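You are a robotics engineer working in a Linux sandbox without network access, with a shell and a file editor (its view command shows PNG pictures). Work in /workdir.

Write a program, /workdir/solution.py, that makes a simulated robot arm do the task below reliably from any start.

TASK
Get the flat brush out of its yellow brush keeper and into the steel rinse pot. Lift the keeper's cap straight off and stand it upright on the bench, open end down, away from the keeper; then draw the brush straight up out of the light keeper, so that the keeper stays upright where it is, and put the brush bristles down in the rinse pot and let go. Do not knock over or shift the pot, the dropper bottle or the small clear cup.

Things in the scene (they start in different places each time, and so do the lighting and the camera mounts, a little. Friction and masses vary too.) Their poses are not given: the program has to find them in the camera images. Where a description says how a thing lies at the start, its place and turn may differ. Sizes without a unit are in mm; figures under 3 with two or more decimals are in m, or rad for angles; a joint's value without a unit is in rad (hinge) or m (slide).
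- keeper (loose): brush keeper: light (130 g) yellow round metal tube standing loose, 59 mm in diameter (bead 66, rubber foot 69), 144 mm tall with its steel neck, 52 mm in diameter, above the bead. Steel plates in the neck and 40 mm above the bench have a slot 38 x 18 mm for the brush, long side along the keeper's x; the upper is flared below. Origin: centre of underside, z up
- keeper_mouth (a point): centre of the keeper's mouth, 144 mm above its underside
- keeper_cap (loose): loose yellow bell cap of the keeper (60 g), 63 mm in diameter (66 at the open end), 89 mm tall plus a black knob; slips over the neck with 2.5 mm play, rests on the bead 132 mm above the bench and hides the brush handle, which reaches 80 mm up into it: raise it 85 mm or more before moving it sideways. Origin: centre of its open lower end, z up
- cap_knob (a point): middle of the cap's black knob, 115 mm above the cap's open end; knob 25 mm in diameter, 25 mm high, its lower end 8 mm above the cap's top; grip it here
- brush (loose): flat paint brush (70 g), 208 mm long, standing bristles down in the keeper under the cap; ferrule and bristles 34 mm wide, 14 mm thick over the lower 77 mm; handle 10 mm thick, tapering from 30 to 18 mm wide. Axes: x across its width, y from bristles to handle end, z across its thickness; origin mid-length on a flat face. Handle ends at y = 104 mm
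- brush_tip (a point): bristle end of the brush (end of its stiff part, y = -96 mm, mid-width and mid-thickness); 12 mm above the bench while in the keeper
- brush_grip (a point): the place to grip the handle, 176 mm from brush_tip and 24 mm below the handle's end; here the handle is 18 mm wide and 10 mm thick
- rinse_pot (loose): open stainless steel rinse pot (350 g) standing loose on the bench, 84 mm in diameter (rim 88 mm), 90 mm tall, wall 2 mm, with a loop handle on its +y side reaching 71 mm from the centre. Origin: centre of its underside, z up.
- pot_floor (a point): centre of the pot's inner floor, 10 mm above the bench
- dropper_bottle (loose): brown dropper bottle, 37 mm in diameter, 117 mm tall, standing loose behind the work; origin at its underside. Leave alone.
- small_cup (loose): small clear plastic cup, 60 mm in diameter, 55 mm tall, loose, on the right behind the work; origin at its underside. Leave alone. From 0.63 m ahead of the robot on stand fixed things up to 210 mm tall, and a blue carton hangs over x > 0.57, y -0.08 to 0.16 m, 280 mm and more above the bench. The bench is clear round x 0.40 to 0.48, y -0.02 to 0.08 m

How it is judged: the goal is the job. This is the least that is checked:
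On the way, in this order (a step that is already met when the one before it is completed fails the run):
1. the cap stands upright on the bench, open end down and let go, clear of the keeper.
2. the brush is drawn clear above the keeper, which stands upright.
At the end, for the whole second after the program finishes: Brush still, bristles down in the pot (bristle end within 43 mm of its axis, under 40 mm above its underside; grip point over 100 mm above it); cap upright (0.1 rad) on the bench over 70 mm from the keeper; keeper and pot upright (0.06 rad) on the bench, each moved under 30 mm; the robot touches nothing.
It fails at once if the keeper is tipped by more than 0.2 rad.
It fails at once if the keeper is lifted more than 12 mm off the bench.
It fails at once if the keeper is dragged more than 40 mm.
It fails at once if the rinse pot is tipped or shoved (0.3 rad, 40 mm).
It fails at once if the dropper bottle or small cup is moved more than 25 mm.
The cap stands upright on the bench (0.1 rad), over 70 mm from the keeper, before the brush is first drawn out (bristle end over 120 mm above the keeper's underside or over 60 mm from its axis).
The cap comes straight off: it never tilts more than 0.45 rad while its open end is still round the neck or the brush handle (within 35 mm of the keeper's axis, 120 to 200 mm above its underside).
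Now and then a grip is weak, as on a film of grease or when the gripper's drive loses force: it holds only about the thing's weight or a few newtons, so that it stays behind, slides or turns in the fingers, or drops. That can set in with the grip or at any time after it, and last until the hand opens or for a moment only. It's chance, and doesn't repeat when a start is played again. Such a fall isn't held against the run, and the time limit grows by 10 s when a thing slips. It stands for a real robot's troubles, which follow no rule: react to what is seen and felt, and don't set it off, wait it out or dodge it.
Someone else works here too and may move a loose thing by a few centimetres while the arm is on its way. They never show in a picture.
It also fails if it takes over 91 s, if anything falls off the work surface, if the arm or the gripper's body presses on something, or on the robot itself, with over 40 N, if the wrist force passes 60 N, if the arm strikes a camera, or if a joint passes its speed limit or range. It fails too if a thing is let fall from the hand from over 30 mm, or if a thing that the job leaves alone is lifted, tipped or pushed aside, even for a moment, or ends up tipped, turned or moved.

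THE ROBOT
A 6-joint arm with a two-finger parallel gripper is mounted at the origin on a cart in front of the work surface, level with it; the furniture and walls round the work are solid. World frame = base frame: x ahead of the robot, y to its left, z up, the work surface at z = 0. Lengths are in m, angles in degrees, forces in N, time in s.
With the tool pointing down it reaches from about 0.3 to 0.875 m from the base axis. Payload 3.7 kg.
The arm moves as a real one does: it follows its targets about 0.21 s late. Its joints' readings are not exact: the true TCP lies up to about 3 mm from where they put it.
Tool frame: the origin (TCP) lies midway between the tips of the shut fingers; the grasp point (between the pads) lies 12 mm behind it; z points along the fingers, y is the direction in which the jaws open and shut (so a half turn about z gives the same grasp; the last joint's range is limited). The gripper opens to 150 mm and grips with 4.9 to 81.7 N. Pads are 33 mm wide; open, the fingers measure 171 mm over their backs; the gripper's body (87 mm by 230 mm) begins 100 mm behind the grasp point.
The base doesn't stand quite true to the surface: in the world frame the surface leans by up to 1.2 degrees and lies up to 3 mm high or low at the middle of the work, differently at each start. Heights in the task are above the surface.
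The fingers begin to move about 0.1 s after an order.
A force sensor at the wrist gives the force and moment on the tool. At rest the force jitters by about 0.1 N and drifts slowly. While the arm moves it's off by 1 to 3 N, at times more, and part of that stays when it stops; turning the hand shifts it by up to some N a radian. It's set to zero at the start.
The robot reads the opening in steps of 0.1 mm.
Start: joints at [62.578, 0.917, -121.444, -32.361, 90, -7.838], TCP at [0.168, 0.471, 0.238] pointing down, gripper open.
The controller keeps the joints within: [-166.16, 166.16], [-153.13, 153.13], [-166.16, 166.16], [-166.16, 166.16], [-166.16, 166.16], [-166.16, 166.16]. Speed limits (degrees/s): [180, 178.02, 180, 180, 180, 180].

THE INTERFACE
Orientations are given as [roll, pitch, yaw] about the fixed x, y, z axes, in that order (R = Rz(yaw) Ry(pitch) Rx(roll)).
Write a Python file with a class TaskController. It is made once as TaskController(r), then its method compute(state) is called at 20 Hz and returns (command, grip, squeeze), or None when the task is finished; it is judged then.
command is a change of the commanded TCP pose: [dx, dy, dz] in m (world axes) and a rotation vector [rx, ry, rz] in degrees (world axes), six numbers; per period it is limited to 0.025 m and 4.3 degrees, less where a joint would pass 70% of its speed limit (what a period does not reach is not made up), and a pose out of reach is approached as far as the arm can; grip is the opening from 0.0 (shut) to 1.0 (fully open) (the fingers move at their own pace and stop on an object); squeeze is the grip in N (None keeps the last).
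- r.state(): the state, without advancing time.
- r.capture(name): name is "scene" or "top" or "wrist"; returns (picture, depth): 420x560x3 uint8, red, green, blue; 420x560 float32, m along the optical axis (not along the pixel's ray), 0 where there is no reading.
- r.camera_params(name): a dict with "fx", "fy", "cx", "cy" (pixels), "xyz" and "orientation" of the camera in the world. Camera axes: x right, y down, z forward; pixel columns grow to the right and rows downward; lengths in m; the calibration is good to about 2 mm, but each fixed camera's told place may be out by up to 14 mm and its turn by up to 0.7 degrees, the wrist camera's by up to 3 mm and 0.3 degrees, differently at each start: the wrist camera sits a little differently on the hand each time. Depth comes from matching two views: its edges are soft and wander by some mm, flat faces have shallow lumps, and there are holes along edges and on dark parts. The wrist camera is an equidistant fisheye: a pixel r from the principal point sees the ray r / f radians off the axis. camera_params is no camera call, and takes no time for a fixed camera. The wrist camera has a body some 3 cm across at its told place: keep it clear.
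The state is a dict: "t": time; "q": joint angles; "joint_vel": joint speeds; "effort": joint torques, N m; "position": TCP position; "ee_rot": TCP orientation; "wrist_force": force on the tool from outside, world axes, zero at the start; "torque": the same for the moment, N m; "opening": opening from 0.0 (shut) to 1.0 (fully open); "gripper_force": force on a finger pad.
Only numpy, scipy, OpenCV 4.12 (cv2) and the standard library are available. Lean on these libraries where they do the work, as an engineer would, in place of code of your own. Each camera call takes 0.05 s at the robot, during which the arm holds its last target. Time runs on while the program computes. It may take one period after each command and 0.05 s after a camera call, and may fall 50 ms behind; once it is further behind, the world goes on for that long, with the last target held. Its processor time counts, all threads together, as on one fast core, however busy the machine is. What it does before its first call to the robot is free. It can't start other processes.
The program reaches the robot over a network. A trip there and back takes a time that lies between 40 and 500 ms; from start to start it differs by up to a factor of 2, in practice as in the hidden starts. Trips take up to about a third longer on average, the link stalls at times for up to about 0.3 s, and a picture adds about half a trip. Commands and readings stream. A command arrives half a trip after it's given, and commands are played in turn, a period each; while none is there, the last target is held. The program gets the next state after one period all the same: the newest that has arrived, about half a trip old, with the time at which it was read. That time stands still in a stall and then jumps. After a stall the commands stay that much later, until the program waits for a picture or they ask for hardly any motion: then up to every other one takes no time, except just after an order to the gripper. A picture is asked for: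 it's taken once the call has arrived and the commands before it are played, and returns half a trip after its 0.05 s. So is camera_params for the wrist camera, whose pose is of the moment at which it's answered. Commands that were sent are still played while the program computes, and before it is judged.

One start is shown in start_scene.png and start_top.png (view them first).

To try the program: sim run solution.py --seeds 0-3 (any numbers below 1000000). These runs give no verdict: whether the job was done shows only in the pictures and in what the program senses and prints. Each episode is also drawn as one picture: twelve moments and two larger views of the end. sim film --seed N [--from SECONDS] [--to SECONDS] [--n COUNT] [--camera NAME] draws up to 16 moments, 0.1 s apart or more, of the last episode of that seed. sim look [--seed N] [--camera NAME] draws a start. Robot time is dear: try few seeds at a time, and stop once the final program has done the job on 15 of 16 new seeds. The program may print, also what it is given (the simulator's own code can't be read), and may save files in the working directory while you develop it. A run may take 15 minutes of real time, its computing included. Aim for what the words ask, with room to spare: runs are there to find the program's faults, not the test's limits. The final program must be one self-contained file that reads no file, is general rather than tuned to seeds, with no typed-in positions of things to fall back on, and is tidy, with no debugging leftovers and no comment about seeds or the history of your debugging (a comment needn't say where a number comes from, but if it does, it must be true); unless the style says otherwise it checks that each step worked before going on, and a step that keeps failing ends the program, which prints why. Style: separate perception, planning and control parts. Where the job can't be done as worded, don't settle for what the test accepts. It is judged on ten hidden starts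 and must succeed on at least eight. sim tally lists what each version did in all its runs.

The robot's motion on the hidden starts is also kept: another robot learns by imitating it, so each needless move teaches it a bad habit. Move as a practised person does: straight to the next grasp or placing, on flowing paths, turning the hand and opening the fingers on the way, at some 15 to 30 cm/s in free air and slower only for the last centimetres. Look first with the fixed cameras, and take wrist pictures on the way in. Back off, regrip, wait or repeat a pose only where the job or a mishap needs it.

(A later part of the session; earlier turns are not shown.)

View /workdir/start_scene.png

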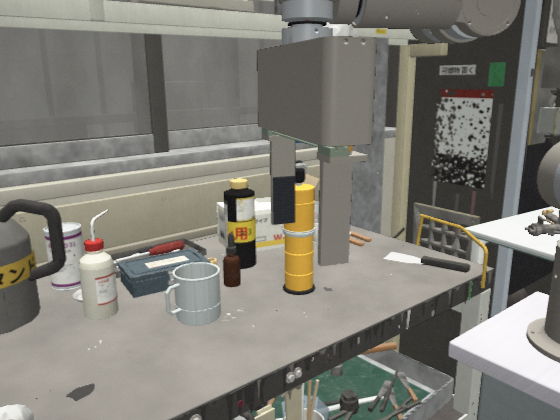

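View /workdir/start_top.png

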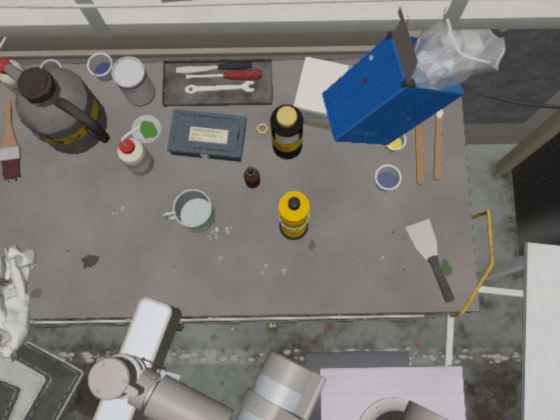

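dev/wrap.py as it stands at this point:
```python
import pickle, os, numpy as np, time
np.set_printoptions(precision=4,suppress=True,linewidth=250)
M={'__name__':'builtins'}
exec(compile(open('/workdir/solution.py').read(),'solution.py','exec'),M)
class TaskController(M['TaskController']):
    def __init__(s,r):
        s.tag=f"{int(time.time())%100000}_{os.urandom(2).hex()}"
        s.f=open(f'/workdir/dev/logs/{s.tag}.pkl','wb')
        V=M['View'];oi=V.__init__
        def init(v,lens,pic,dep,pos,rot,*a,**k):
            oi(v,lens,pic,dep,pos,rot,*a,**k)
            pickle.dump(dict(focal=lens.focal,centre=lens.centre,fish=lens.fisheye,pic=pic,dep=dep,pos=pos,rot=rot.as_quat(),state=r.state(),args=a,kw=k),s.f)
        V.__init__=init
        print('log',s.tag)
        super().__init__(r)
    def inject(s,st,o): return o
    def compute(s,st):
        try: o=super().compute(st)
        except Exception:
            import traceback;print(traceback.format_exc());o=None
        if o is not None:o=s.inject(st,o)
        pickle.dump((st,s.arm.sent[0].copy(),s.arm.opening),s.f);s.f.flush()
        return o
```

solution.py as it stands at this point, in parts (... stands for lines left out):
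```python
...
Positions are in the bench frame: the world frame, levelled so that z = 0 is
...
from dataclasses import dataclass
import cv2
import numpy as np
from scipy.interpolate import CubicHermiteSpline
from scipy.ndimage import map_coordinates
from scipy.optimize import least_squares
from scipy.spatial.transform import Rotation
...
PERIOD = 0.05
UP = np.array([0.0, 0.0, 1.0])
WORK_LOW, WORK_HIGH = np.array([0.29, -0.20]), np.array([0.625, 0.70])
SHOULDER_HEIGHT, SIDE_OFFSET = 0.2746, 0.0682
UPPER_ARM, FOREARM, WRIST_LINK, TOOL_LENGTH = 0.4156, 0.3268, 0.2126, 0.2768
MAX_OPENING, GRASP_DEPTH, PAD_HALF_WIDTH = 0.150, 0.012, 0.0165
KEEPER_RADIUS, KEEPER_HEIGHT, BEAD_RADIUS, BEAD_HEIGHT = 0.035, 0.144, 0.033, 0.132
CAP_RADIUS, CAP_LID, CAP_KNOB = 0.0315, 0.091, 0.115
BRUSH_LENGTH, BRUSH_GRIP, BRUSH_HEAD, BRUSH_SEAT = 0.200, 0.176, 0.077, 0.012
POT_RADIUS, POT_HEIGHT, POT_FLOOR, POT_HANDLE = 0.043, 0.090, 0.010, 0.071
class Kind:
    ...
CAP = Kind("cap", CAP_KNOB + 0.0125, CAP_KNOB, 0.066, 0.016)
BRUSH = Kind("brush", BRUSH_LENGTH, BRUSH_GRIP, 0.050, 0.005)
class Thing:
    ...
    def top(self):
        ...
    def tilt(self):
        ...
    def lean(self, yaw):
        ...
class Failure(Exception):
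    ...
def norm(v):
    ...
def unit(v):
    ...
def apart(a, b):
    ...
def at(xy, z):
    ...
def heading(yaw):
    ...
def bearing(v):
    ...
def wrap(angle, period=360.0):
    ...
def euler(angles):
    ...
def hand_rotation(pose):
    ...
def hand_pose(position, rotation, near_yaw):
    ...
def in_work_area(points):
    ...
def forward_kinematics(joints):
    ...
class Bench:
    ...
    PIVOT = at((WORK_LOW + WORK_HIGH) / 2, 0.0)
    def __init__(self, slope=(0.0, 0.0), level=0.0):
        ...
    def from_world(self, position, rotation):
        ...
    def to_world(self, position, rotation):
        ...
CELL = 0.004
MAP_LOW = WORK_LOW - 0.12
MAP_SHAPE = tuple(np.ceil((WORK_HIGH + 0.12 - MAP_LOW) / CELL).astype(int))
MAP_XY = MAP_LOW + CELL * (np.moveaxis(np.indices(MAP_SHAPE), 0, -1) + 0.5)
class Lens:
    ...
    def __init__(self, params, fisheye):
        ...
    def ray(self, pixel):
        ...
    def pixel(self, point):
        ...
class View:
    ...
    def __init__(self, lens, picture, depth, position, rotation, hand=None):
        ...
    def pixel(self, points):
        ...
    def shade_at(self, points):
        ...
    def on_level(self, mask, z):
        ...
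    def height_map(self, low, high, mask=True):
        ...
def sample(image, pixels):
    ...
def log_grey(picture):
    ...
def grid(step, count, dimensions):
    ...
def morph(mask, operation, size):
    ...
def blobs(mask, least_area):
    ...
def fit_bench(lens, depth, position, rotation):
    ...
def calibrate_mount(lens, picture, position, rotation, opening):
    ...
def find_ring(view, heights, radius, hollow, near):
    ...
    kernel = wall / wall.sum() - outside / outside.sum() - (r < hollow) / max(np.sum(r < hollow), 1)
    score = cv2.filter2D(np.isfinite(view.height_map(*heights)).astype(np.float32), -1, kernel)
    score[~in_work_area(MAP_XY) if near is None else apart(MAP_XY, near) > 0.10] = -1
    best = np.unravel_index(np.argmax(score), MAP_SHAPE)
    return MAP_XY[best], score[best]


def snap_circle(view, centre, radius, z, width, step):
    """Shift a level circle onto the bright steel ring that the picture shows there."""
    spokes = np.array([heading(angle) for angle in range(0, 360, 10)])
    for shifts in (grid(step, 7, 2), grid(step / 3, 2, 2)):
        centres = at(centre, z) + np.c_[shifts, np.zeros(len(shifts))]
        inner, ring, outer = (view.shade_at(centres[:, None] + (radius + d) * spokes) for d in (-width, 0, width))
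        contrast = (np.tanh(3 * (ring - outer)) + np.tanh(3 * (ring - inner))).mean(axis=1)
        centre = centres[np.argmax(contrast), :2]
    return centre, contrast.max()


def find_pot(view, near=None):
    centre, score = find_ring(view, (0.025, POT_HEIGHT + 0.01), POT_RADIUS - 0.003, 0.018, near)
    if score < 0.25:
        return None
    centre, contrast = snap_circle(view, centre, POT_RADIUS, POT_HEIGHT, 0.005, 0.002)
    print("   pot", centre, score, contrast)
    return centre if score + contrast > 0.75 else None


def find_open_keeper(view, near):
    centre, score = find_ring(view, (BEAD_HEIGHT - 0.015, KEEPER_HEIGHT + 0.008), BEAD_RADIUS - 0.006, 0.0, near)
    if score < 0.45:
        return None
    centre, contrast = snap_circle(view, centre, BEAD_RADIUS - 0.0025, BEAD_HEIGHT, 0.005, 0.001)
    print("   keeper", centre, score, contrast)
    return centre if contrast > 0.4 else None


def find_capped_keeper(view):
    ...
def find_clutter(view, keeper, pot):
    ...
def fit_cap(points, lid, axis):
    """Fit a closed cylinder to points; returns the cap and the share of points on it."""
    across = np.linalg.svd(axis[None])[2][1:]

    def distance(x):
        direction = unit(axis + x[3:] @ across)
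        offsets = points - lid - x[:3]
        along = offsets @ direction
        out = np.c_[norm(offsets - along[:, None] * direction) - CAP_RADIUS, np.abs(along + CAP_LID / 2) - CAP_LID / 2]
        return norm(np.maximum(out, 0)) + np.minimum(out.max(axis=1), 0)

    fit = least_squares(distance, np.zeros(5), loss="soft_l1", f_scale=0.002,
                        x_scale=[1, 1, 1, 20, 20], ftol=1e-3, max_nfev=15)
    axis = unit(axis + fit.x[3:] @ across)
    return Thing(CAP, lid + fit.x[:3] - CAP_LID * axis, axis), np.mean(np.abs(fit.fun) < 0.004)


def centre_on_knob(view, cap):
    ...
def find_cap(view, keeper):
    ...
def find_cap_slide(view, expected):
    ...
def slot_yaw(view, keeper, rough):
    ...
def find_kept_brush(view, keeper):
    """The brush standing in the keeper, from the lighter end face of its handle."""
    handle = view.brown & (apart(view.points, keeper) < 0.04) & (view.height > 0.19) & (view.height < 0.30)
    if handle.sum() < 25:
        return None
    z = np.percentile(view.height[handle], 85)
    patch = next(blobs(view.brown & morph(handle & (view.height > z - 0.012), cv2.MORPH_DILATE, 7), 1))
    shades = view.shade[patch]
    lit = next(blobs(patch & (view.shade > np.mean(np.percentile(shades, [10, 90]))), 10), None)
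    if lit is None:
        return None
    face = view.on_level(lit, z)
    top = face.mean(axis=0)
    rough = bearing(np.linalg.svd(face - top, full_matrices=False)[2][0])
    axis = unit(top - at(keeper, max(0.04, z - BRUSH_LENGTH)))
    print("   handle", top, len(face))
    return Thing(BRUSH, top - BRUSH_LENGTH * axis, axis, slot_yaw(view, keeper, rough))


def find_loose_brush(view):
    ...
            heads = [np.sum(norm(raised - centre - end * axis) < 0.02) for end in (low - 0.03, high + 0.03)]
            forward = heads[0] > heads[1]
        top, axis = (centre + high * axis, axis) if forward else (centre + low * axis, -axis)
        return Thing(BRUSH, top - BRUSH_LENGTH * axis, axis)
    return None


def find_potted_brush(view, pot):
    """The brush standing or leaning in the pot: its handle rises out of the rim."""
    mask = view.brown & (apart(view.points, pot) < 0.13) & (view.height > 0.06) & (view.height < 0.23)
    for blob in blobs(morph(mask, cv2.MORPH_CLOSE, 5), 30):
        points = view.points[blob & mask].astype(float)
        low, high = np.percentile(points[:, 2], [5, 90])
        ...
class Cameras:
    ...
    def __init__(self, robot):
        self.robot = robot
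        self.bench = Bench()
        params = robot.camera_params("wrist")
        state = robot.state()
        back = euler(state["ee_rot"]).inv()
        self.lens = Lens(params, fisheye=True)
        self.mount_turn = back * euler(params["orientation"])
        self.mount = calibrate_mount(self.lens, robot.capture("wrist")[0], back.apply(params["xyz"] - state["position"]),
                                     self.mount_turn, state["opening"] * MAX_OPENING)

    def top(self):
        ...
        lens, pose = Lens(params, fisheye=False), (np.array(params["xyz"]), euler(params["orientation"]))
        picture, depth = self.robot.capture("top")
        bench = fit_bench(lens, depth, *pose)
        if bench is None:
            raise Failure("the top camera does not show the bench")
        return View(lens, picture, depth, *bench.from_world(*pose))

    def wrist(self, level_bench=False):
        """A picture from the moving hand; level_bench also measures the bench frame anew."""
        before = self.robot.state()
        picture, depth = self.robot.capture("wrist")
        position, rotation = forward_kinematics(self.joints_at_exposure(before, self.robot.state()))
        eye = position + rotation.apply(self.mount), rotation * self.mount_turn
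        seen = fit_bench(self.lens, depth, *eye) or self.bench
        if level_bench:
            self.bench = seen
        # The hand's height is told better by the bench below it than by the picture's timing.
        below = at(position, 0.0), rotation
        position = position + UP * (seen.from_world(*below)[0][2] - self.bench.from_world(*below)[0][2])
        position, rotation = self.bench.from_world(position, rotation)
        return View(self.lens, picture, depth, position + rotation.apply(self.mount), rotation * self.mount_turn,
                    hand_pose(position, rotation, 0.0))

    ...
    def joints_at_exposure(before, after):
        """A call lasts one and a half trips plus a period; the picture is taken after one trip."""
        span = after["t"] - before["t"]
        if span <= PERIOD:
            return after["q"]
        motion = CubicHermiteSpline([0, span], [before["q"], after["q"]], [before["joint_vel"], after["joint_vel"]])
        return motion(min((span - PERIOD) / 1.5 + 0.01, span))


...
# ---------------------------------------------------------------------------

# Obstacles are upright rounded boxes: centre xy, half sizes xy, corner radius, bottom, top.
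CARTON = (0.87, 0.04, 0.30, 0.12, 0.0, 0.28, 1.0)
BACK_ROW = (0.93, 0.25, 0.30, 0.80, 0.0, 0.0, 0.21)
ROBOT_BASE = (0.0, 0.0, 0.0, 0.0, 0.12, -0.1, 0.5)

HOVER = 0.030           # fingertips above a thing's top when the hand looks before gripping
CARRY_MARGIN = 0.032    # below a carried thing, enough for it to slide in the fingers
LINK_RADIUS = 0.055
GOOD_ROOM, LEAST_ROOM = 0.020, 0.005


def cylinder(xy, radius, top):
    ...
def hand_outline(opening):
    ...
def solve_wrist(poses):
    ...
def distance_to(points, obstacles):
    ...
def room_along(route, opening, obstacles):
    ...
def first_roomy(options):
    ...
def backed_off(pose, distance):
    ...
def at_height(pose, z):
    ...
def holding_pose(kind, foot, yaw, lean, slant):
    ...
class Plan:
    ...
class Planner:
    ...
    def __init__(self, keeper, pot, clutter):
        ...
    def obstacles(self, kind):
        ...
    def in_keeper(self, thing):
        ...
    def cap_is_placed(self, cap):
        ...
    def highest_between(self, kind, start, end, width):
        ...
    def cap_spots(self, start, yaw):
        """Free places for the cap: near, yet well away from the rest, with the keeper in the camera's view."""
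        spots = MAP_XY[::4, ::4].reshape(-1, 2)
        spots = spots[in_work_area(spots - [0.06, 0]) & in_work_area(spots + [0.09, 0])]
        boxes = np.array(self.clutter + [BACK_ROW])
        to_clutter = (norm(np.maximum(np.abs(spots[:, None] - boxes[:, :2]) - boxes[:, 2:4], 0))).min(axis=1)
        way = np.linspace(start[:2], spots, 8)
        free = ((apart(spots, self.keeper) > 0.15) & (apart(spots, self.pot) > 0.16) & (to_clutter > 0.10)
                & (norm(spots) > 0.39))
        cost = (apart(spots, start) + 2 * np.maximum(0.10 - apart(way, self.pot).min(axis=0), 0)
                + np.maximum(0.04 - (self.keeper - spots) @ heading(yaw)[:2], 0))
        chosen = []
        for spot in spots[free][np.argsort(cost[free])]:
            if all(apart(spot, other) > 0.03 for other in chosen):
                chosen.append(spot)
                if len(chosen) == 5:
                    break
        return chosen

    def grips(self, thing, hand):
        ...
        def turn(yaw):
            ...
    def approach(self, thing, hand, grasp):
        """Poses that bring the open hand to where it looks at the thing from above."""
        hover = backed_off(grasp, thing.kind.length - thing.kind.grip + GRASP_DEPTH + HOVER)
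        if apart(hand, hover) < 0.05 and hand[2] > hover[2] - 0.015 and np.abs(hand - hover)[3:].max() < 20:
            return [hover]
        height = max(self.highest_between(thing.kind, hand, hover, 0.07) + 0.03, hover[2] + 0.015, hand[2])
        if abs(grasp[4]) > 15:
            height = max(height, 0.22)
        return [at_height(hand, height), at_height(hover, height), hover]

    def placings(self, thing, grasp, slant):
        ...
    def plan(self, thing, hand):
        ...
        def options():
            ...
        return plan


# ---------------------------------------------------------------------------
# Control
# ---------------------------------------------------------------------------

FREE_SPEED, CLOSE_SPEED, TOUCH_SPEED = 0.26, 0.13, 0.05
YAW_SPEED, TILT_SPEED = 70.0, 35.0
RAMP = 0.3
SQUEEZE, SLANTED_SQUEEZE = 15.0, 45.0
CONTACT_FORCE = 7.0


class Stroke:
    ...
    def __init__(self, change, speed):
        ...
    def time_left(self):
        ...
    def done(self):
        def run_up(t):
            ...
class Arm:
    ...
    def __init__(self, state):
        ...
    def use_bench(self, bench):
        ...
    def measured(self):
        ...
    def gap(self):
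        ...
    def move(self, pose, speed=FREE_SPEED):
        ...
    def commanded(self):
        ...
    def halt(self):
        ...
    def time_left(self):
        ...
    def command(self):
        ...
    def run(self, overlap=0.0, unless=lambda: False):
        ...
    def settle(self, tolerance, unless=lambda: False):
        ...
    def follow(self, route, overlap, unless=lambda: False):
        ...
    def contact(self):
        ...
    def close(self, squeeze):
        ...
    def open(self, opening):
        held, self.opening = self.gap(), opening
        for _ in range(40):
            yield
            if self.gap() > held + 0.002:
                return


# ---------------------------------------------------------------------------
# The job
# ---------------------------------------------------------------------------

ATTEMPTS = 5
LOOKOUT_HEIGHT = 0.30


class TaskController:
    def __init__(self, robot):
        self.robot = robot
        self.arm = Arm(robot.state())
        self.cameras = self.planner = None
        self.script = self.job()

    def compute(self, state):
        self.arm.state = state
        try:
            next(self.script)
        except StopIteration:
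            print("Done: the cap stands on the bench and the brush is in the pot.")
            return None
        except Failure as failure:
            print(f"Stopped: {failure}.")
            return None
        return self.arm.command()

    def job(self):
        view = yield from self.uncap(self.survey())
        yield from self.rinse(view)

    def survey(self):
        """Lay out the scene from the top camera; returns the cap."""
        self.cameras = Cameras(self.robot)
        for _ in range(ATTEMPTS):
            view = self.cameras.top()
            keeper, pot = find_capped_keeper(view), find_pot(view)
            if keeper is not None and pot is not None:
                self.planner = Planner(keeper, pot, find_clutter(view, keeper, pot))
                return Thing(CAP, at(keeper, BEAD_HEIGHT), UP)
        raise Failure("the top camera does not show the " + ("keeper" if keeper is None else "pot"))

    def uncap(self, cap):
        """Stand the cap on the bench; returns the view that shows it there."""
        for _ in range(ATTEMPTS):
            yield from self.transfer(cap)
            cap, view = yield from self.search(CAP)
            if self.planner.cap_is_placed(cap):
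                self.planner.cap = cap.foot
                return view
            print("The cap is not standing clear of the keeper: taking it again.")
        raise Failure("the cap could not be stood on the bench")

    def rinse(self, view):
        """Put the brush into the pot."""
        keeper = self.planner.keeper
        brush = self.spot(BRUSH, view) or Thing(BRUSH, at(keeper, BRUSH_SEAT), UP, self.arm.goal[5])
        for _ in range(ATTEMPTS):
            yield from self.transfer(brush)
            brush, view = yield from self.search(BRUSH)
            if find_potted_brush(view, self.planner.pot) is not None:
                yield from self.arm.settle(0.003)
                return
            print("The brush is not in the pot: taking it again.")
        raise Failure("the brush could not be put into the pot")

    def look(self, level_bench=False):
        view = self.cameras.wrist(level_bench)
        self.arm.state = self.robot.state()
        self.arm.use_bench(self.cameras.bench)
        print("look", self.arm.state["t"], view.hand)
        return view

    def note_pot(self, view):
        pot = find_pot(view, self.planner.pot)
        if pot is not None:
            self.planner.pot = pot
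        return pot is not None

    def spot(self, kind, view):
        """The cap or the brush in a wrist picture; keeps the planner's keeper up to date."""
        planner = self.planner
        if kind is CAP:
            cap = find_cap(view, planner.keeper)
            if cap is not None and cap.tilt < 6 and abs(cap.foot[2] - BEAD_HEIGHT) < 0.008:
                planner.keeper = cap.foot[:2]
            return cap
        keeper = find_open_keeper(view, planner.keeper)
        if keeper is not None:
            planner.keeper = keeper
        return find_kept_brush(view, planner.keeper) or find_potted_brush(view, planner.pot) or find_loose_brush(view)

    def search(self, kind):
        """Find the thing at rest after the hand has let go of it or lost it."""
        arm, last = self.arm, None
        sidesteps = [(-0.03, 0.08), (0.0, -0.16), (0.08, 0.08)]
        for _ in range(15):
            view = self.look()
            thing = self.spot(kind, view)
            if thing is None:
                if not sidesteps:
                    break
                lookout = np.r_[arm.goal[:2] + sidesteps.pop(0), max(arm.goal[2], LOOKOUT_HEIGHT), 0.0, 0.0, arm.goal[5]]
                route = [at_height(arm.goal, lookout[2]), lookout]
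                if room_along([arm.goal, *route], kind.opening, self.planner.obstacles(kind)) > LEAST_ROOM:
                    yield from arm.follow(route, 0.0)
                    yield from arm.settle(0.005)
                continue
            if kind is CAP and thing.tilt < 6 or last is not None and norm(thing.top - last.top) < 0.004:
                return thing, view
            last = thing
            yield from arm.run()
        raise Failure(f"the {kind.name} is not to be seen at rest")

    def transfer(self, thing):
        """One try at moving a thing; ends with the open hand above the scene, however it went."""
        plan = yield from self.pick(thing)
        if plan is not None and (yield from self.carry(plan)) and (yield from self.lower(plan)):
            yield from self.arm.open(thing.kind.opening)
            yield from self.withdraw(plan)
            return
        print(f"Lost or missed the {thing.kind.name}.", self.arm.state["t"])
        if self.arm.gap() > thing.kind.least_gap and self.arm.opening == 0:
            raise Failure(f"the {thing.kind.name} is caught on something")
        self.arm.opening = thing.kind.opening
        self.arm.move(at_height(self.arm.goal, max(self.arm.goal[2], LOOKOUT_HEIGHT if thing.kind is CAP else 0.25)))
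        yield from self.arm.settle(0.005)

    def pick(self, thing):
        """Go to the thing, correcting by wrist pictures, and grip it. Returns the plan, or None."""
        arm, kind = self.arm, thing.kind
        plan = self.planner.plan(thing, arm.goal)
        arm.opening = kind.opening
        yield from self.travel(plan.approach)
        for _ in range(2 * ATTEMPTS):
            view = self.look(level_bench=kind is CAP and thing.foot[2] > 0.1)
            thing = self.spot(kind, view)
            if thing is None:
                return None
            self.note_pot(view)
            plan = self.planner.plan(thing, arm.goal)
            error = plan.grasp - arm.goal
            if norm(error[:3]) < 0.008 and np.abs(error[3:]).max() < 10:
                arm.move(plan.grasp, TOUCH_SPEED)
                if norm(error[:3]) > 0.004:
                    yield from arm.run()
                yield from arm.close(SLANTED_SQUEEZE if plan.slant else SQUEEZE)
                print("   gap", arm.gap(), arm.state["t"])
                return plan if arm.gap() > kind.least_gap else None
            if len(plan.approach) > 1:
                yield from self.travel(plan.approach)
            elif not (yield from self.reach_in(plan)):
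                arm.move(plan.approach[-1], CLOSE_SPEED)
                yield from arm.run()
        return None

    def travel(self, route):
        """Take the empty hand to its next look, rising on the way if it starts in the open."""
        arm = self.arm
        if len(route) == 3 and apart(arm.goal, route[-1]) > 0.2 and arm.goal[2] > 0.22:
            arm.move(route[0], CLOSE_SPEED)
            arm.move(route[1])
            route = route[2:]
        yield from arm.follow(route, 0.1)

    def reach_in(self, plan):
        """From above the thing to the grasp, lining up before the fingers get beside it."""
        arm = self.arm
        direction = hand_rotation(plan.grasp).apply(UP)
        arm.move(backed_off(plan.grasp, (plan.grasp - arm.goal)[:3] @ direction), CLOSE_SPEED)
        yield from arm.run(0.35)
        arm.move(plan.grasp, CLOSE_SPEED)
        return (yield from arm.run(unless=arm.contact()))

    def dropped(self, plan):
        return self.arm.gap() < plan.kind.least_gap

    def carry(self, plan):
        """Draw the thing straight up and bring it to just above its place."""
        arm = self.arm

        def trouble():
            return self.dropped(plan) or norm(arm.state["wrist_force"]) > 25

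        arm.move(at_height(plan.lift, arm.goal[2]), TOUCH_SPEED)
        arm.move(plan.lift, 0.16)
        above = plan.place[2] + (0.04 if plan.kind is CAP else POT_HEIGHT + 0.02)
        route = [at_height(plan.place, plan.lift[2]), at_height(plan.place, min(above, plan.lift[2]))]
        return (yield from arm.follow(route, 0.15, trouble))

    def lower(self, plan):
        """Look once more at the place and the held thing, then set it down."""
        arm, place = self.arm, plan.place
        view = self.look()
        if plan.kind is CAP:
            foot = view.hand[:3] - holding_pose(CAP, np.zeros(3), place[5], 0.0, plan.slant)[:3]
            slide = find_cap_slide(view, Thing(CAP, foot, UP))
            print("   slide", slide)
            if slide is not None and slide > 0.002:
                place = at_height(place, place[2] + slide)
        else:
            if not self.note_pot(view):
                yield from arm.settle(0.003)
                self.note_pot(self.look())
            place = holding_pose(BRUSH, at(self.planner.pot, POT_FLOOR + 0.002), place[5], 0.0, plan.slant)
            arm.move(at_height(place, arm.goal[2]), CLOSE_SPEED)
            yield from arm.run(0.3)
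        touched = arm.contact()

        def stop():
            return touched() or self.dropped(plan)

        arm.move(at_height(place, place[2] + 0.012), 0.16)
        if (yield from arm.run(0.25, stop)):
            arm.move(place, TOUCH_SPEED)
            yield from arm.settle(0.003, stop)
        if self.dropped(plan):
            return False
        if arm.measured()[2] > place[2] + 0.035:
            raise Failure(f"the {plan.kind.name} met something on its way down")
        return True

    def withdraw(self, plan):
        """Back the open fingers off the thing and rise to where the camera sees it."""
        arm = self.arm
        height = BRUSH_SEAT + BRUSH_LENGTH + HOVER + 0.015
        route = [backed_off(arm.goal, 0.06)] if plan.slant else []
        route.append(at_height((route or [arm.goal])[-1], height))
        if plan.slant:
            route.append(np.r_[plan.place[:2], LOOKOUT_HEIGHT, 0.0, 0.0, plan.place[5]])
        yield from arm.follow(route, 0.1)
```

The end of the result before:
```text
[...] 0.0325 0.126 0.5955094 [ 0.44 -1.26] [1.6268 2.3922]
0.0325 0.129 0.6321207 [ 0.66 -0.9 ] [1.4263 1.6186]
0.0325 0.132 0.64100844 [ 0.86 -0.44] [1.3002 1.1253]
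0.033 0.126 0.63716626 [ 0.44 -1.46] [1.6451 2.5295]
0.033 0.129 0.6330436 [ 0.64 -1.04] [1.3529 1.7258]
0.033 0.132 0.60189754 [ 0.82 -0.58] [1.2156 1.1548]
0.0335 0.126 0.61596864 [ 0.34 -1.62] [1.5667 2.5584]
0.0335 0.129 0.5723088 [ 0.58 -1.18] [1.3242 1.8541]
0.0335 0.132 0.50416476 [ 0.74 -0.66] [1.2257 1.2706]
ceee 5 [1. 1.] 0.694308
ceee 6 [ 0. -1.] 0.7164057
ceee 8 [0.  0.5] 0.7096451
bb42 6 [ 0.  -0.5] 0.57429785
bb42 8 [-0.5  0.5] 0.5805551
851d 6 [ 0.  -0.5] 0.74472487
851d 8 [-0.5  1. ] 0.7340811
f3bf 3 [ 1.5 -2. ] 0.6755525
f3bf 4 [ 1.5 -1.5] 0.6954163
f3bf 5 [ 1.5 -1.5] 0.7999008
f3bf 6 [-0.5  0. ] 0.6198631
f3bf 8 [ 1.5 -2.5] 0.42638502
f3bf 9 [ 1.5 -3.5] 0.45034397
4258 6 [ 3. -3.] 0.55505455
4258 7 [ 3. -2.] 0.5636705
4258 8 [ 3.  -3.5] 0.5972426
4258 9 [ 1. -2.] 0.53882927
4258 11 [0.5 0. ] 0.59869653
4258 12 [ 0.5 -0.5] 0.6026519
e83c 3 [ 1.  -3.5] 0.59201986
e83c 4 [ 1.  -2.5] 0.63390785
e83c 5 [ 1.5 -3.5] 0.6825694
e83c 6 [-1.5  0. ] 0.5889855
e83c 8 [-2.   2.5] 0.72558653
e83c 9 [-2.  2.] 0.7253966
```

```bash
cd /workdir; python3 - <<'E'
s=open('solution.py').read()
def rep(a,b):
    global s
    assert s.count(a)==1,(s.count(a),a)
    s=s.replace(a,b)
def between(a,b,new):
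    global s
    i=s.index(a);j=s.index(b,i) if b else len(s)
    s=s[:i]+new+s[j:]
between('def snap_circle','def find_pot','''def snap_circle(view, centre, z, bright, dark, step):
    """Shift level circles until the picture is lighter at the radius bright than at the radii dark."""
    spokes = np.array([heading(angle) for angle in range(0, 360, 10)])
    for shifts in (grid(step, 7, 2), grid(step / 3, 2, 2)):
        centres = at(centre, z) + np.c_[shifts, np.zeros(len(shifts))]
        ring, *beside = (view.shade_at(centres[:, None] + radius * spokes) for radius in (bright, *dark))
        contrast = np.tanh(3 * (ring - beside)).mean(axis=(0, 2))
        centre = centres[np.argmax(contrast), :2]
    return centre, contrast.max()


''')
rep("snap_circle(view, centre, POT_RADIUS, POT_HEIGHT, 0.005, 0.002)","snap_circle(view, centre, POT_HEIGHT, POT_RADIUS, (POT_RADIUS - 0.005, POT_RADIUS + 0.005), 0.002)")
rep("score + contrast > 0.75","score + 2 * contrast > 0.75")
rep("snap_circle(view, centre, BEAD_RADIUS - 0.0025, BEAD_HEIGHT, 0.005, 0.001)","snap_circle(view, centre, BEAD_HEIGHT, BEAD_RADIUS - 0.002, (BEAD_RADIUS + 0.001,), 0.001)")
rep("return centre if contrast > 0.4 else None","return centre if contrast > 0.3 else None")
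rep("ftol=1e-3, max_nfev=15","ftol=1e-2, max_nfev=15")
rep('''    axis = unit(top - at(keeper, max(0.04, z - BRUSH_LENGTH)))
''','''    if apart(top, keeper) < 0.003:
        top, axis = at((top[:2] + keeper) / 2, z), UP
    else:
        axis = unit(top - at(keeper, max(0.04, z - BRUSH_LENGTH)))
''')
rep("(span - PERIOD) / 1.5 + 0.01, span))","(span - PERIOD) / 1.5, span))")
rep("motion(min((span - PERIOD) / 1.5, span))","motion((span - PERIOD) / 1.5)")
rep('''        self.bench = Bench()
        params''','''        self.bench, self.levellings = Bench(), 2
        params''')
rep('''    def wrist(self, level_bench=False):
        """A picture from the moving hand; level_bench also measures the bench frame anew."""''','''    def wrist(self):
        """A picture from the moving hand. The first ones also level the bench frame."""''')
rep('''        if level_bench:
            self.bench = seen
''','''        if self.levellings and seen is not self.bench:
            self.bench, self.levellings = seen, self.levellings - 1
''')
rep('''        """Free places for the cap: near, yet well away from the rest, with the keeper in the camera's view."""''','''        """Free places for the cap: near, away from things and the bench's edge, the keeper in view."""''')
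rep('''                + np.maximum(0.04 - (self.keeper - spots) @ heading(yaw)[:2], 0))''','''                + np.maximum(WORK_LOW[0] + 0.14 - spots[:, 0], 0)
                + np.maximum((spots - self.keeper) @ heading(yaw)[:2], 0))''')
rep("HOVER = 0.030 ","HOVER = 0.025 ")
rep("hover[2] + 0.015, hand[2])","hover[2] + 0.025, hand[2])")
rep("if apart(hand, hover) < 0.05 and hand[2] > hover[2] - 0.015","if apart(hand, hover) < 0.06 and hand[2] > hover[2] - 0.012")
between("ATTEMPTS = 5",None,'''ATTEMPTS = 5
LOOKOUT_HEIGHT = 0.28


class TaskController:
    def __init__(self, robot):
        self.robot = robot
        self.arm = Arm(robot.state())
        self.cameras = self.planner = self.brush = None
        self.script = self.job()

    def compute(self, state):
        self.arm.state = state
        try:
            next(self.script)
        except StopIteration:
            print("Done: the cap stands on the bench and the brush is in the pot.")
            return None
        except Failure as failure:
            print(f"Stopped: {failure}.")
            return None
        return self.arm.command()

    def job(self):
        yield from self.uncap(self.survey())
        yield from self.rinse()

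    def survey(self):
        """Lay out the scene from the top camera; returns the cap."""
        self.cameras = Cameras(self.robot)
        for _ in range(ATTEMPTS):
            view = self.cameras.top()
            keeper, pot = find_capped_keeper(view), find_pot(view)
            if keeper is not None and pot is not None:
                self.planner = Planner(keeper, pot, find_clutter(view, keeper, pot))
                return Thing(CAP, at(keeper, BEAD_HEIGHT), UP)
        raise Failure("the top camera does not show the " + ("keeper" if keeper is None else "pot"))

    def uncap(self, cap):
        """Stand the cap on the bench."""
        for attempt in range(ATTEMPTS):
            plan = yield from self.transfer(cap, just_seen=attempt > 0)
            cap = self.spot(CAP, self.look()) if plan and not plan.slant else None
            if cap is None or not self.planner.cap_is_placed(cap):
                yield from self.withdraw(plan)
                cap, _ = yield from self.search(CAP)
            if self.planner.cap_is_placed(cap):
                self.planner.cap = cap.foot
                return
            print("The cap does not stand clear of the keeper: taking it again.")
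        raise Failure("the cap could not be stood on the bench")

    def rinse(self):
        """Put the brush into the pot."""
        brush = self.brush or Thing(BRUSH, at(self.planner.keeper, BRUSH_SEAT), UP, self.arm.goal[5])
        for attempt in range(ATTEMPTS):
            yield from self.withdraw((yield from self.transfer(brush, just_seen=attempt > 0)))
            brush, view = yield from self.search(BRUSH)
            if find_potted_brush(view, self.planner.pot) is not None:
                return
            print("The brush is not in the pot: taking it again.")
        raise Failure("the brush could not be put into the pot")

    def transfer(self, thing, just_seen):
        """One try at moving a thing. Ends with the hand open; returns the plan if it was set down."""
        plan = yield from self.pick(thing, just_seen)
        arrived = plan is not None and (yield from self.carry(plan)) and (yield from self.lower(plan))
        if not arrived:
            print(f"No firm hold on the {thing.kind.name}.", self.arm.state["t"])
        yield from self.arm.open(thing.kind.opening)
        return plan if arrived else None

    def look(self):
        view = self.cameras.wrist()
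        self.arm.state = self.robot.state()
        self.arm.use_bench(self.cameras.bench)
        print("look", self.arm.state["t"], view.hand)
        return view

    def note_pot(self, view):
        pot = find_pot(view, self.planner.pot)
        if pot is not None:
            self.planner.pot = pot
        return pot is not None

    def note_keeper(self, view):
        keeper = find_open_keeper(view, self.planner.keeper)
        if keeper is not None:
            self.planner.keeper = keeper

    def spot(self, kind, view):
        """The cap or the brush in a wrist picture; keeps the keeper's place up to date."""
        planner = self.planner
        if kind is BRUSH:
            self.note_keeper(view)
            return find_kept_brush(view, planner.keeper) or find_potted_brush(view, planner.pot) or find_loose_brush(view)
        cap = find_cap(view, planner.keeper)
        if cap is not None and cap.tilt < 6 and abs(cap.foot[2] - BEAD_HEIGHT) < 0.008:
            planner.keeper = cap.foot[:2]
        return cap

    def search(self, kind):
        """Find the thing at rest after the hand has let go of it or lost it."""
        arm, last = self.arm, None
        sidesteps = [(-0.03, 0.08), (0.0, -0.16), (0.06, 0.08)]
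        for _ in range(15):
            view = self.look()
            thing = self.spot(kind, view)
            if thing is not None:
                if (kind is CAP and thing.tilt < 6 and self.planner.in_keeper(thing)
                        or last is not None and norm(thing.top - last.top) < 0.004):
                    return thing, view
                last = thing
                yield from arm.run()
            elif sidesteps:
                height = max(arm.goal[2], LOOKOUT_HEIGHT + 0.03)
                route = [at_height(arm.goal, height), np.r_[arm.goal[:2] + sidesteps.pop(0), height, 0.0, 0.0, arm.goal[5]]]
                if room_along([arm.goal, *route], kind.opening, self.planner.obstacles(kind)) > LEAST_ROOM:
                    yield from arm.follow(route, 0.0)
            else:
                break
        raise Failure(f"the {kind.name} is not to be seen at rest")

    def pick(self, thing, just_seen):
        """Go to the thing, correcting by wrist pictures, and grip it. Returns the plan, or None."""
        arm, kind = self.arm, thing.kind
        arm.opening = kind.opening
        for _ in range(2 * ATTEMPTS):
            plan = self.planner.plan(thing, arm.goal)
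            error = plan.grasp - arm.goal
            if just_seen and norm(error[:3]) < 0.008 and np.abs(error[3:]).max() < 10:
                arm.move(plan.grasp, TOUCH_SPEED)
                if norm(error[:3]) > 0.004:
                    yield from arm.run()
                yield from arm.close(SLANTED_SQUEEZE if plan.slant else SQUEEZE)
                print("   gap", arm.gap(), arm.state["t"])
                return None if self.dropped(plan) else plan
            if not just_seen or len(plan.approach) > 1:
                yield from self.travel(plan.approach)
            elif not (yield from self.reach_in(plan)):
                arm.move(plan.approach[-1], CLOSE_SPEED)
                yield from arm.run()
            view = self.look()
            thing, just_seen = self.spot(kind, view), True
            if thing is None:
                return None
            if arm.time_left() > 0:
                self.note_pot(view)
        return None

    def travel(self, route):
        """Take the empty hand to its next look, rising on the way if it starts in the open."""
        arm = self.arm
        if len(route) == 3 and apart(arm.goal, route[-1]) > 0.2 and arm.goal[2] > 0.22:
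            arm.move(route[0], CLOSE_SPEED)
            arm.move(route[1])
            route = route[2:]
        yield from arm.follow(route, 0.2)

    def reach_in(self, plan):
        """From above the thing to the grasp, lining up before the fingers get beside it."""
        arm = self.arm
        direction = hand_rotation(plan.grasp).apply(UP)
        arm.move(backed_off(plan.grasp, (plan.grasp - arm.goal)[:3] @ direction), CLOSE_SPEED)
        yield from arm.run(0.45)
        arm.move(plan.grasp, CLOSE_SPEED)
        return (yield from arm.run(unless=arm.contact()))

    def dropped(self, plan):
        return self.arm.gap() < plan.kind.least_gap

    def carry(self, plan):
        """Draw the thing straight up and bring it to just above its place."""
        arm = self.arm

        def trouble():
            return self.dropped(plan) or norm(arm.state["wrist_force"]) > 25

        def slackened():
            early = arm.commanded()[2] < plan.grasp[2] + 0.5 * (plan.lift[2] - plan.grasp[2])
            return early and arm.state["gripper_force"] < 0.5 * arm.squeeze

        arm.move(at_height(plan.lift, arm.goal[2]), TOUCH_SPEED)
        arm.move(plan.lift, DRAW_SPEED)
        if not (yield from arm.run(RAMP, lambda: trouble() or slackened())):
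            if not self.dropped(plan):
                arm.move(at_height(arm.goal, plan.grasp[2]), CLOSE_SPEED)
                touched = arm.contact()
                yield from arm.settle(0.005, lambda: touched() or self.dropped(plan))
            return False
        above = plan.place[2] + (0.03 if plan.kind is CAP else POT_HEIGHT + 0.02)
        route = [at_height(plan.place, plan.lift[2]), at_height(plan.place, min(above, plan.lift[2]))]
        if (yield from arm.follow(route, 0.22, trouble)):
            return True
        if not self.dropped(plan):
            raise Failure(f"the {plan.kind.name} ran into something")
        return False

    def lower(self, plan):
        """Look once more at the place and the held thing, then set it down."""
        arm, place = self.arm, plan.place
        view = self.look()
        if plan.kind is CAP:
            foot = view.hand[:3] - holding_pose(CAP, np.zeros(3), place[5], 0.0, plan.slant)[:3]
            slide = find_cap_slide(view, Thing(CAP, foot, UP))
            print("   slide", slide)
            if slide is not None and slide > 0.002:
                place = at_height(place, place[2] + slide)
            self.note_keeper(view)
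            self.brush = find_kept_brush(view, self.planner.keeper)
        else:
            if not self.note_pot(view):
                yield from arm.run()
                self.note_pot(self.look())
            place = holding_pose(BRUSH, at(self.planner.pot, POT_FLOOR + 0.002), place[5], 0.0, plan.slant)
            arm.move(at_height(place, arm.goal[2]), CLOSE_SPEED)
            yield from arm.run(0.35)
        touched = arm.contact()

        def stop():
            return touched() or self.dropped(plan)

        if arm.goal[2] > place[2] + 0.04:
            arm.move(at_height(place, place[2] + 0.02), DRAW_SPEED)
        if (yield from arm.run(0.3, stop)):
            arm.move(place, TOUCH_SPEED)
            yield from arm.settle(0.004, stop)
        if self.dropped(plan):
            return False
        if arm.measured()[2] > place[2] + 0.035:
            raise Failure(f"the {plan.kind.name} met something on its way down")
        return True

    def withdraw(self, plan):
        """Raise the open hand to where the camera sees what it has let go of."""
        arm = self.arm
        route = [backed_off(arm.goal, 0.06)] if abs(arm.goal[4]) > 15 else [arm.goal]
        route.append(at_height(route[0], max(route[0][2], LOOKOUT_HEIGHT if plan is None else 0.26)))
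        route.append(np.r_[arm.goal[:2], route[1][2], 0.0, 0.0, arm.goal[5]])
        yield from arm.follow(route, 0.0)
''')
rep("FREE_SPEED, CLOSE_SPEED, TOUCH_SPEED = 0.26, 0.13, 0.05","FREE_SPEED, DRAW_SPEED, CLOSE_SPEED, TOUCH_SPEED = 0.26, 0.18, 0.12, 0.065")
rep('''        held, self.opening = self.gap(), opening
        for _ in range(40):
            yield
            if self.gap() > held + 0.002:
                return
''','''        held, self.opening = self.gap(), opening
        for _ in range(40):
            yield
            if self.gap() > min(held + 0.001, opening - 0.002):
                return
''')
open('solution.py','w').write(s)
E
sim run dev/wrap.py --seeds 4-9 > dev/out.txt; grep -v -E "^       (pot|keeper|potted|cap|handle|yaw) " dev/out.txt | cut -c1-190
```

```text
seed 4: ran (17.17 s, 0.06 s of it while the program computed)
  peaks (forces smoothed over 0.04 s; joint_speed as a share of its limit): {'wrist_N': 2.28, 'joint_speed': 0.48}
  printed:
    log 18409_c13f
       plan 0.024 (0.0, 3, array([0.4273, 0.2035, 0.235 , 0.    , 0.    , 0.    ]), np.float64(0.34700000000000003), array([0.428, 0.05 , 0.104, 0.   , 0.   , 0.   ]))
    look 2.1083 [ 0.3778  0.2483  0.3073  0.2546 -0.9815 12.1842]
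       plan 0.031 (0.0, 1, array([0.444 , 0.1943, 0.235 , 0.    , 0.    , 0.    ]), np.float64(0.34700000000000003), array([0.444, 0.034, 0.104, 0.   , 0.   , 0.   ]))
    look 2.9833 [ 0.4432  0.1952  0.2427 -0.082   0.0253 -0.0043]
       plan 0.028 (0.0, 3, array([0.4446, 0.1916, 0.2351, 0.    , 0.    , 0.    ]), np.float64(0.34700000000000003), array([0.444, 0.034, 0.104, 0.   , 0.   , 0.   ]))
       gap 0.024592 3.4833
    look 6.0667 [ 0.4469  0.0343  0.2071  0.0088 -0.296  -0.035 ]
       slide 0.00021032480186386482
    look 7.45 [ 0.4445  0.0343  0.1056 -0.012  -0.1563 -0.0221]
       plan 0.008 (0.0, 3, array([  0.4461,   0.191 ,   0.1755,   0.    ,   1.0513, -35.1526]), np.float64(0.33999999999999997), array([  0.5193,   0.464 ,   0.176 ,   0.    ,   0.    , -35.
    look 9.1 [  0.4471   0.1371   0.2632   0.0479   0.469  -23.3037]
       plan 0.022 (0.0, 1, array([  0.4469,   0.1911,   0.1807,   0.    ,   1.2179, -33.0547]), np.float64(0.33999999999999997), array([  0.522 ,   0.4613,   0.176 ,   0.    ,   0.    , -33.
    look 10.075 [  0.4466   0.1908   0.1877  -0.1679   1.2372 -33.1156]
       plan 0.023 (0.0, 3, array([  0.4455,   0.1915,   0.176 ,   0.    ,   0.    , -37.0279]), np.float64(0.33999999999999997), array([  0.522 ,   0.4613,   0.176 ,   0.    ,   0.    , -37.
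       gap 0.00986 10.825
    look 13.2417 [  0.5128   0.4254   0.3412   0.1198  -0.187  -37.0016]
    look 15.6667 [  0.5241   0.4593   0.2457   0.171   -0.1508 -37.0263]
    look 15.8417 [  0.5235   0.459    0.2578   0.1213  -0.1271 -37.0263]
    Done: the cap stands on the bench and the brush is in the pot.
seed 5: ran (16.52 s)
  peaks (forces smoothed over 0.04 s; joint_speed as a share of its limit): {'wrist_N': 2.24, 'joint_speed': 0.26}
  printed:
    log 18409_0442
       plan 0.028 (0.0, 3, array([0.5045, 0.3421, 0.235 , 0.    , 0.    , 0.    ]), np.float64(0.34700000000000003), array([0.492, 0.498, 0.104, 0.   , 0.   , 0.   ]))
    look 2.0917 [ 0.4521  0.3674  0.3124 -0.6372 -0.0778 11.0538]
       plan 0.027 (0.0, 1, array([0.5246, 0.3447, 0.2353, 0.    , 0.    , 0.    ]), np.float64(0.34700000000000003), array([0.508, 0.498, 0.104, 0.   , 0.   , 0.   ]))
    look 3.0167 [ 0.5238  0.3449  0.2419 -0.0661 -0.0738 -0.0215]
       plan 0.024 (0.0, 3, array([0.5183, 0.3484, 0.2352, 0.    , 0.    , 0.    ]), np.float64(0.34700000000000003), array([0.492, 0.498, 0.104, 0.   , 0.   , 0.   ]))
       gap 0.024592 3.8083
    look 6.2 [ 0.4932  0.4988  0.2065  0.0452 -0.1427 -0.0262]
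       slide -0.0002869089667367486
    look 7.575 [ 0.4925  0.4987  0.1047  0.0276 -0.136   0.0057]
       plan 0.008 (0.0, 3, array([  0.5188,   0.3484,   0.1745,   0.    ,   0.    , -19.9312]), np.float64(0.33999999999999997), array([  0.4013,   0.2473,   0.176 ,   0.    ,   0.    , -19.
    look 9.1167 [  0.5086   0.4079   0.2596  -0.148   -0.0169 -11.9781]
       plan 0.031 (0.0, 1, array([  0.5193,   0.3477,   0.1754,   0.    ,   0.    , -20.3254]), np.float64(0.33999999999999997), array([  0.398 ,   0.2507,   0.176 ,   0.    ,   0.    , -20.
    look 10.1417 [  0.519    0.3482   0.1813  -0.1181   0.0116 -20.3049]
       plan 0.032 (0.0, 3, array([  0.519 ,   0.3483,   0.176 ,   0.    ,   0.    , -21.1204]), np.float64(0.33999999999999997), array([  0.398 ,   0.2507,   0.176 ,   0.    ,   0.    , -21.
       gap 0.00986 10.6417
    look 12.5833 [  0.4283   0.2759   0.3405   0.0398  -0.1579 -21.075 ]
    look 15.0083 [  0.3981   0.2526   0.2453   0.14    -0.2374 -21.0655]
    look 15.175 [  0.3973   0.2521   0.2577   0.0919  -0.1975 -21.0719]
    Done: the cap stands on the bench and the brush is in the pot.
seed 6: ran (19.89 s)
  peaks (forces smoothed over 0.04 s; joint_speed as a share of its limit): {'wrist_N': 2.27, 'joint_speed': 0.36}
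  printed:
    log 18410_3c80
       plan 0.032 (0.0, 3, array([0.3917, 0.1975, 0.235 , 0.    , 0.    , 0.    ]), np.float64(0.34700000000000003), array([0.396, 0.034, 0.104, 0.   , 0.   , 0.   ]))
    look 2.5417 [ 0.3455  0.2511  0.3071 -0.2213 -0.9089 13.3738]
       plan 0.023 (0.0, 1, array([0.4017, 0.2142, 0.2356, 0.    , 0.    , 0.    ]), np.float64(0.34700000000000003), array([0.428, 0.066, 0.104, 0.   , 0.   , 0.   ]))
    look 3.5167 [ 0.4009  0.2137  0.2434 -0.1117  0.0243 -0.023 ]
       plan 0.024 (0.0, 3, array([0.4055, 0.2027, 0.2356, 0.    , 0.    , 0.    ]), np.float64(0.34700000000000003), array([0.412, 0.05 , 0.104, 0.   , 0.   , 0.   ]))
    look 4.1917 [ 0.4008  0.2146  0.2577 -0.1175  0.1151  0.0388]
       plan 0.024 (0.0, 1, array([0.4054, 0.2028, 0.2356, 0.    , 0.    , 0.    ]), np.float64(0.34700000000000003), array([0.412, 0.05 , 0.104, 0.   , 0.   , 0.   ]))
    look 5.2167 [ 0.4048  0.2028  0.2414 -0.0536  0.1078  0.0017]
       plan 0.024 (0.0, 3, array([0.4055, 0.2027, 0.2356, 0.    , 0.    , 0.    ]), np.float64(0.34700000000000003), array([0.412, 0.05 , 0.104, 0.   , 0.   , 0.   ]))
       gap 0.024592 5.7583
    look 8.1917 [ 0.415   0.0501  0.2072  0.0177 -0.2667 -0.0209]
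       slide 0.0001205351468337168
    look 9.7667 [ 0.4124  0.0499  0.1049 -0.0041 -0.1024 -0.0156]
       plan 0.008 (0.0, 3, array([ 0.4049,  0.2032,  0.1745,  0.    ,  0.    , -6.0001]), np.float64(0.33999999999999997), array([ 0.508 ,  0.414 ,  0.176 ,  0.    ,  0.    , -6.0001]))
    look 11.4167 [ 0.4091  0.1385  0.2614 -0.0127 -0.2224 -3.558 ]
       plan 0.032 (0.0, 1, array([ 0.4065,  0.2018,  0.1764,  0.    ,  0.    , -5.7753]), np.float64(0.33999999999999997), array([ 0.5093,  0.414 ,  0.176 ,  0.    ,  0.    , -5.7753]))
    look 12.625 [ 0.4065  0.2016  0.1791 -0.0431  0.0204 -5.8068]
       plan 0.033 (0.0, 3, array([ 0.4064,  0.2028,  0.1766,  0.    ,  0.    , -7.5315]), np.float64(0.33999999999999997), array([ 0.5093,  0.414 ,  0.176 ,  0.    ,  0.    , -7.5315]))
       gap 0.00986 13.175
    look 15.55 [ 0.4956  0.384   0.3419  0.1358 -0.2235 -7.5004]
    look 18.25 [ 0.5089  0.412   0.2458  0.0784 -0.1491 -7.5258]
    look 18.525 [ 0.5076  0.4113  0.2587 -0.027  -0.0308 -7.4977]
    Done: the cap stands on the bench and the brush is in the pot.
seed 7: ran (19.88 s)
  peaks (forces smoothed over 0.04 s; joint_speed as a share of its limit): {'wrist_N': 2.26, 'joint_speed': 0.26}
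  printed:
    log 18410_188b
       plan 0.03 (0.0, 3, array([0.4968, 0.4344, 0.235 , 0.    , 0.    , 0.    ]), np.float64(0.34700000000000003), array([0.492, 0.594, 0.104, 0.   , 0.   , 0.   ]))
    look 2.425 [ 0.4325  0.4473  0.3068 -0.4061  0.3497 14.4049]
       plan 0.023 (0.0, 1, array([0.4963, 0.4415, 0.2342, 0.    , 0.    , 0.    ]), np.float64(0.34700000000000003), array([0.492, 0.594, 0.104, 0.   , 0.   , 0.   ]))
    look 3.3917 [ 0.4953  0.4413  0.2422 -0.0173 -0.1413  0.0202]
       plan 0.028 (0.0, 3, array([0.5036, 0.4374, 0.2343, 0.    , 0.    , 0.    ]), np.float64(0.34700000000000003), array([0.492, 0.594, 0.104, 0.   , 0.   , 0.   ]))
    look 4.0833 [ 0.4957  0.4414  0.2561 -0.0669 -0.032  -0.011 ]
       plan 0.028 (0.0, 1, array([0.5038, 0.4377, 0.2342, 0.    , 0.    , 0.    ]), np.float64(0.34700000000000003), array([0.492, 0.594, 0.104, 0.   , 0.   , 0.   ]))
    look 5.1083 [ 0.5033  0.4375  0.2416 -0.1009  0.0781  0.0085]
       plan 0.028 (0.0, 3, array([0.5033, 0.4374, 0.2343, 0.    , 0.    , 0.    ]), np.float64(0.34700000000000003), array([0.492, 0.594, 0.104, 0.   , 0.   , 0.   ]))
       gap 0.024592 5.65
    look 8.15 [ 0.4934  0.5943  0.2081  0.0674 -0.0954 -0.0435]
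       slide 0.0006680479181843113
    look 9.6833 [ 0.4923  0.5943  0.1062  0.025  -0.0881 -0.0054]
       plan 0.008 (0.0, 3, array([  0.5049,   0.4386,   0.1737,   0.    ,   0.    , -23.3951]), np.float64(0.33999999999999997), array([  0.4233,   0.2007,   0.176 ,   0.    ,   0.    , -23.
    look 11.2583 [  0.5      0.5074   0.2614   0.0352  -0.1469 -13.1448]
       plan 0.03 (0.0, 1, array([  0.5051,   0.4401,   0.1742,   0.    ,   0.    , -23.3641]), np.float64(0.33999999999999997), array([  0.4247,   0.2027,   0.176 ,   0.    ,   0.    , -23.3
    look 12.6167 [  0.5048   0.4399   0.1816  -0.1314   0.0203 -23.3706]
       plan 0.031 (0.0, 3, array([  0.5043,   0.4365,   0.1751,   0.    ,   0.    , -24.0068]), np.float64(0.33999999999999997), array([  0.4247,   0.2027,   0.176 ,   0.    ,   0.    , -24.
       gap 0.00986 13.1583
    look 15.6 [  0.4391   0.2406   0.3415   0.1933  -0.2757 -24.0757]
    look 18.2167 [  0.4247   0.2079   0.247    0.0963  -0.1647 -23.9892]
    look 18.5 [  0.4233   0.2074   0.2603   0.0027  -0.0543 -23.9667]
    Done: the cap stands on the bench and the brush is in the pot.
seed 8: ran (16.6 s)
  peaks (forces smoothed over 0.04 s; joint_speed as a share of its limit): {'wrist_N': 2.54, 'joint_speed': 0.34}
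  printed:
    log 18462_3fe6
       plan 0.029 (0.0, 3, array([0.3844, 0.2389, 0.235 , 0.    , 0.    , 0.    ]), np.float64(0.34700000000000003), array([0.396, 0.082, 0.104, 0.   , 0.   , 0.   ]))
    look 1.9667 [ 0.3418  0.2801  0.3102  0.4083 -0.6972 13.1159]
       plan 0.032 (0.0, 1, array([0.3955, 0.2457, 0.2349, 0.    , 0.    , 0.    ]), np.float64(0.34700000000000003), array([0.396, 0.082, 0.104, 0.   , 0.   , 0.   ]))
    look 3.1167 [ 0.3964  0.2469  0.2419 -0.0815 -0.045   0.0248]
       plan 0.021 (0.0, 3, array([0.3961, 0.2471, 0.2348, 0.    , 0.    , 0.    ]), np.float64(0.34700000000000003), array([0.428, 0.098, 0.104, 0.   , 0.   , 0.   ]))
       gap 0.024476 3.8667
    look 6.225 [ 0.4308  0.0994  0.2163  0.0438 -0.3835  0.0255]
       slide 0.007029059283793465
    look 7.5167 [ 0.4285  0.0985  0.1207  0.0015 -0.1684 -0.0055]
       plan 0.013 (0.0, 3, array([ 0.3957,  0.2463,  0.1747,  0.    ,  0.    , 12.9647]), np.float64(0.33999999999999997), array([ 0.4407,  0.3607,  0.176 ,  0.    ,  0.    , 12.9647]))
    look 9.0083 [ 0.4105  0.1841  0.2697 -0.0357 -0.2342  7.507 ]
       plan 0.031 (0.0, 1, array([ 0.3955,  0.2462,  0.1754,  0.    ,  0.    , 12.9664]), np.float64(0.33999999999999997), array([ 0.4393,  0.3613,  0.176 ,  0.    ,  0.    , 12.9664]))
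    look 10.05 [ 0.3957  0.2456  0.1893 -0.057   0.0186 12.877 ]
       plan 0.031 (0.0, 3, array([ 0.3956,  0.2475,  0.1753,  0.    ,  0.    , 12.8828]), np.float64(0.33999999999999997), array([ 0.4393,  0.3613,  0.176 ,  0.    ,  0.    , 12.8828]))
       gap 0.00986 10.55
    look 12.5667 [ 0.4222  0.314   0.3473  0.0296 -0.2786 12.8624]
    look 15.075 [ 0.4374  0.3483  0.2597  0.0352 -0.2613 12.8779]
    look 15.2583 [ 0.4365  0.3476  0.2657 -0.0139 -0.0998 12.8804]
    Done: the cap stands on the bench and the brush is in the pot.
seed 9: ran (21.59 s)
  peaks (forces smoothed over 0.04 s; joint_speed as a share of its limit): {'wrist_N': 2.22, 'joint_speed': 0.45}
  printed:
    log 18468_666a
       plan 0.032 (0.0, 3, array([0.5685, 0.3873, 0.235 , 0.    , 0.    , 0.    ]), np.float64(0.34700000000000003), array([0.46 , 0.498, 0.104, 0.   , 0.   , 0.   ]))
    look 2.575 [ 0.507   0.3976  0.3122  0.6276 -0.9315 10.4055]
       plan 0.031 (0.0, 1, array([0.5666, 0.3894, 0.2338, 0.    , 0.    , 0.    ]), np.float64(0.34700000000000003), array([0.46 , 0.498, 0.104, 0.   , 0.   , 0.   ]))
    look 3.5667 [ 0.5659  0.3894  0.2423 -0.0004 -0.1389  0.0134]
       plan 0.031 (0.0, 3, array([0.5624, 0.3881, 0.2335, 0.    , 0.    , 0.    ]), np.float64(0.34700000000000003), array([0.46 , 0.498, 0.104, 0.   , 0.   , 0.   ]))
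       gap 0.024592 4.1167
    look 6.5333 [ 0.4605  0.4995  0.2073  0.0261 -0.1607  0.0425]
       slide -0.00019342914372266762
    look 8.0417 [ 0.4605  0.4986  0.1063  0.0176 -0.1426 -0.0086]
       plan 0.008 (0.0, 3, array([ 0.5654,  0.3917,  0.1736,  0.    ,  0.    , 14.7167]), np.float64(0.33999999999999997), array([  0.4767,   0.204 ,   0.176 ,   0.    ,   0.    , -15.2833])
    look 9.625 [ 0.5253  0.4339  0.2621  0.0931 -0.227   9.0905]
       plan 0.023 (0.0, 3, array([  0.5682,   0.3884,   0.1749,   0.    ,   0.    , 103.2174]), np.float64(0.33999999999999997), array([  0.4793,   0.2007,   0.176 ,   0.    ,   0.    , 133.
    look 11.2833 [ 0.5677  0.3898  0.2613 -0.0306 -0.0654 88.0635]
       plan 0.02 (0.0, 3, array([ 0.5648,  0.39  ,  0.1743,  0.    ,  0.    , 14.4374]), np.float64(0.33999999999999997), array([  0.4793,   0.2007,   0.176 ,   0.    ,   0.    , -15.5626]))
    look 12.95 [ 0.5666  0.3896  0.261   0.0291 -0.0912 30.1826]
       plan 0.021 (0.0, 1, array([ 0.5661,  0.3898,  0.1743,  0.    ,  0.    , 14.6688]), np.float64(0.33999999999999997), array([  0.4793,   0.2007,   0.176 ,   0.    ,   0.    , 104.6688])
    look 14.0667 [ 0.5657  0.3903  0.1821 -0.0464  0.0361 14.6978]
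       plan 0.022 (0.0, 3, array([ 0.566 ,  0.3899,  0.1747,  0.    ,  0.    , 15.9093]), np.float64(0.33999999999999997), array([  0.4793,   0.2007,   0.176 ,   0.    ,   0.    , 105.9093])
       gap 0.00986 14.6167
    look 17.3583 [ 0.4898  0.2213  0.3402 -0.2162 -0.1418 96.1681]
    look 19.975 [  0.4779   0.2043   0.2466  -0.2226  -0.1006 105.9646]
    look 20.2333 [  0.4763   0.2038   0.2596  -0.0006  -0.1019 105.9318]
    Done: the cap stands on the bench and the brush is in the pot.
seed 4 drawn, picture: /workdir/pics/film_22_4.png
seed 5 drawn, picture: /workdir/pics/film_22_5.png
seed 6 drawn, picture: /workdir/pics/film_22_6.png
seed 7 drawn, picture: /workdir/pics/film_22_7.png
seed 8 drawn, picture: /workdir/pics/film_22_8.png
seed 9 drawn, picture: /workdir/pics/film_22_9.png
6 run
```

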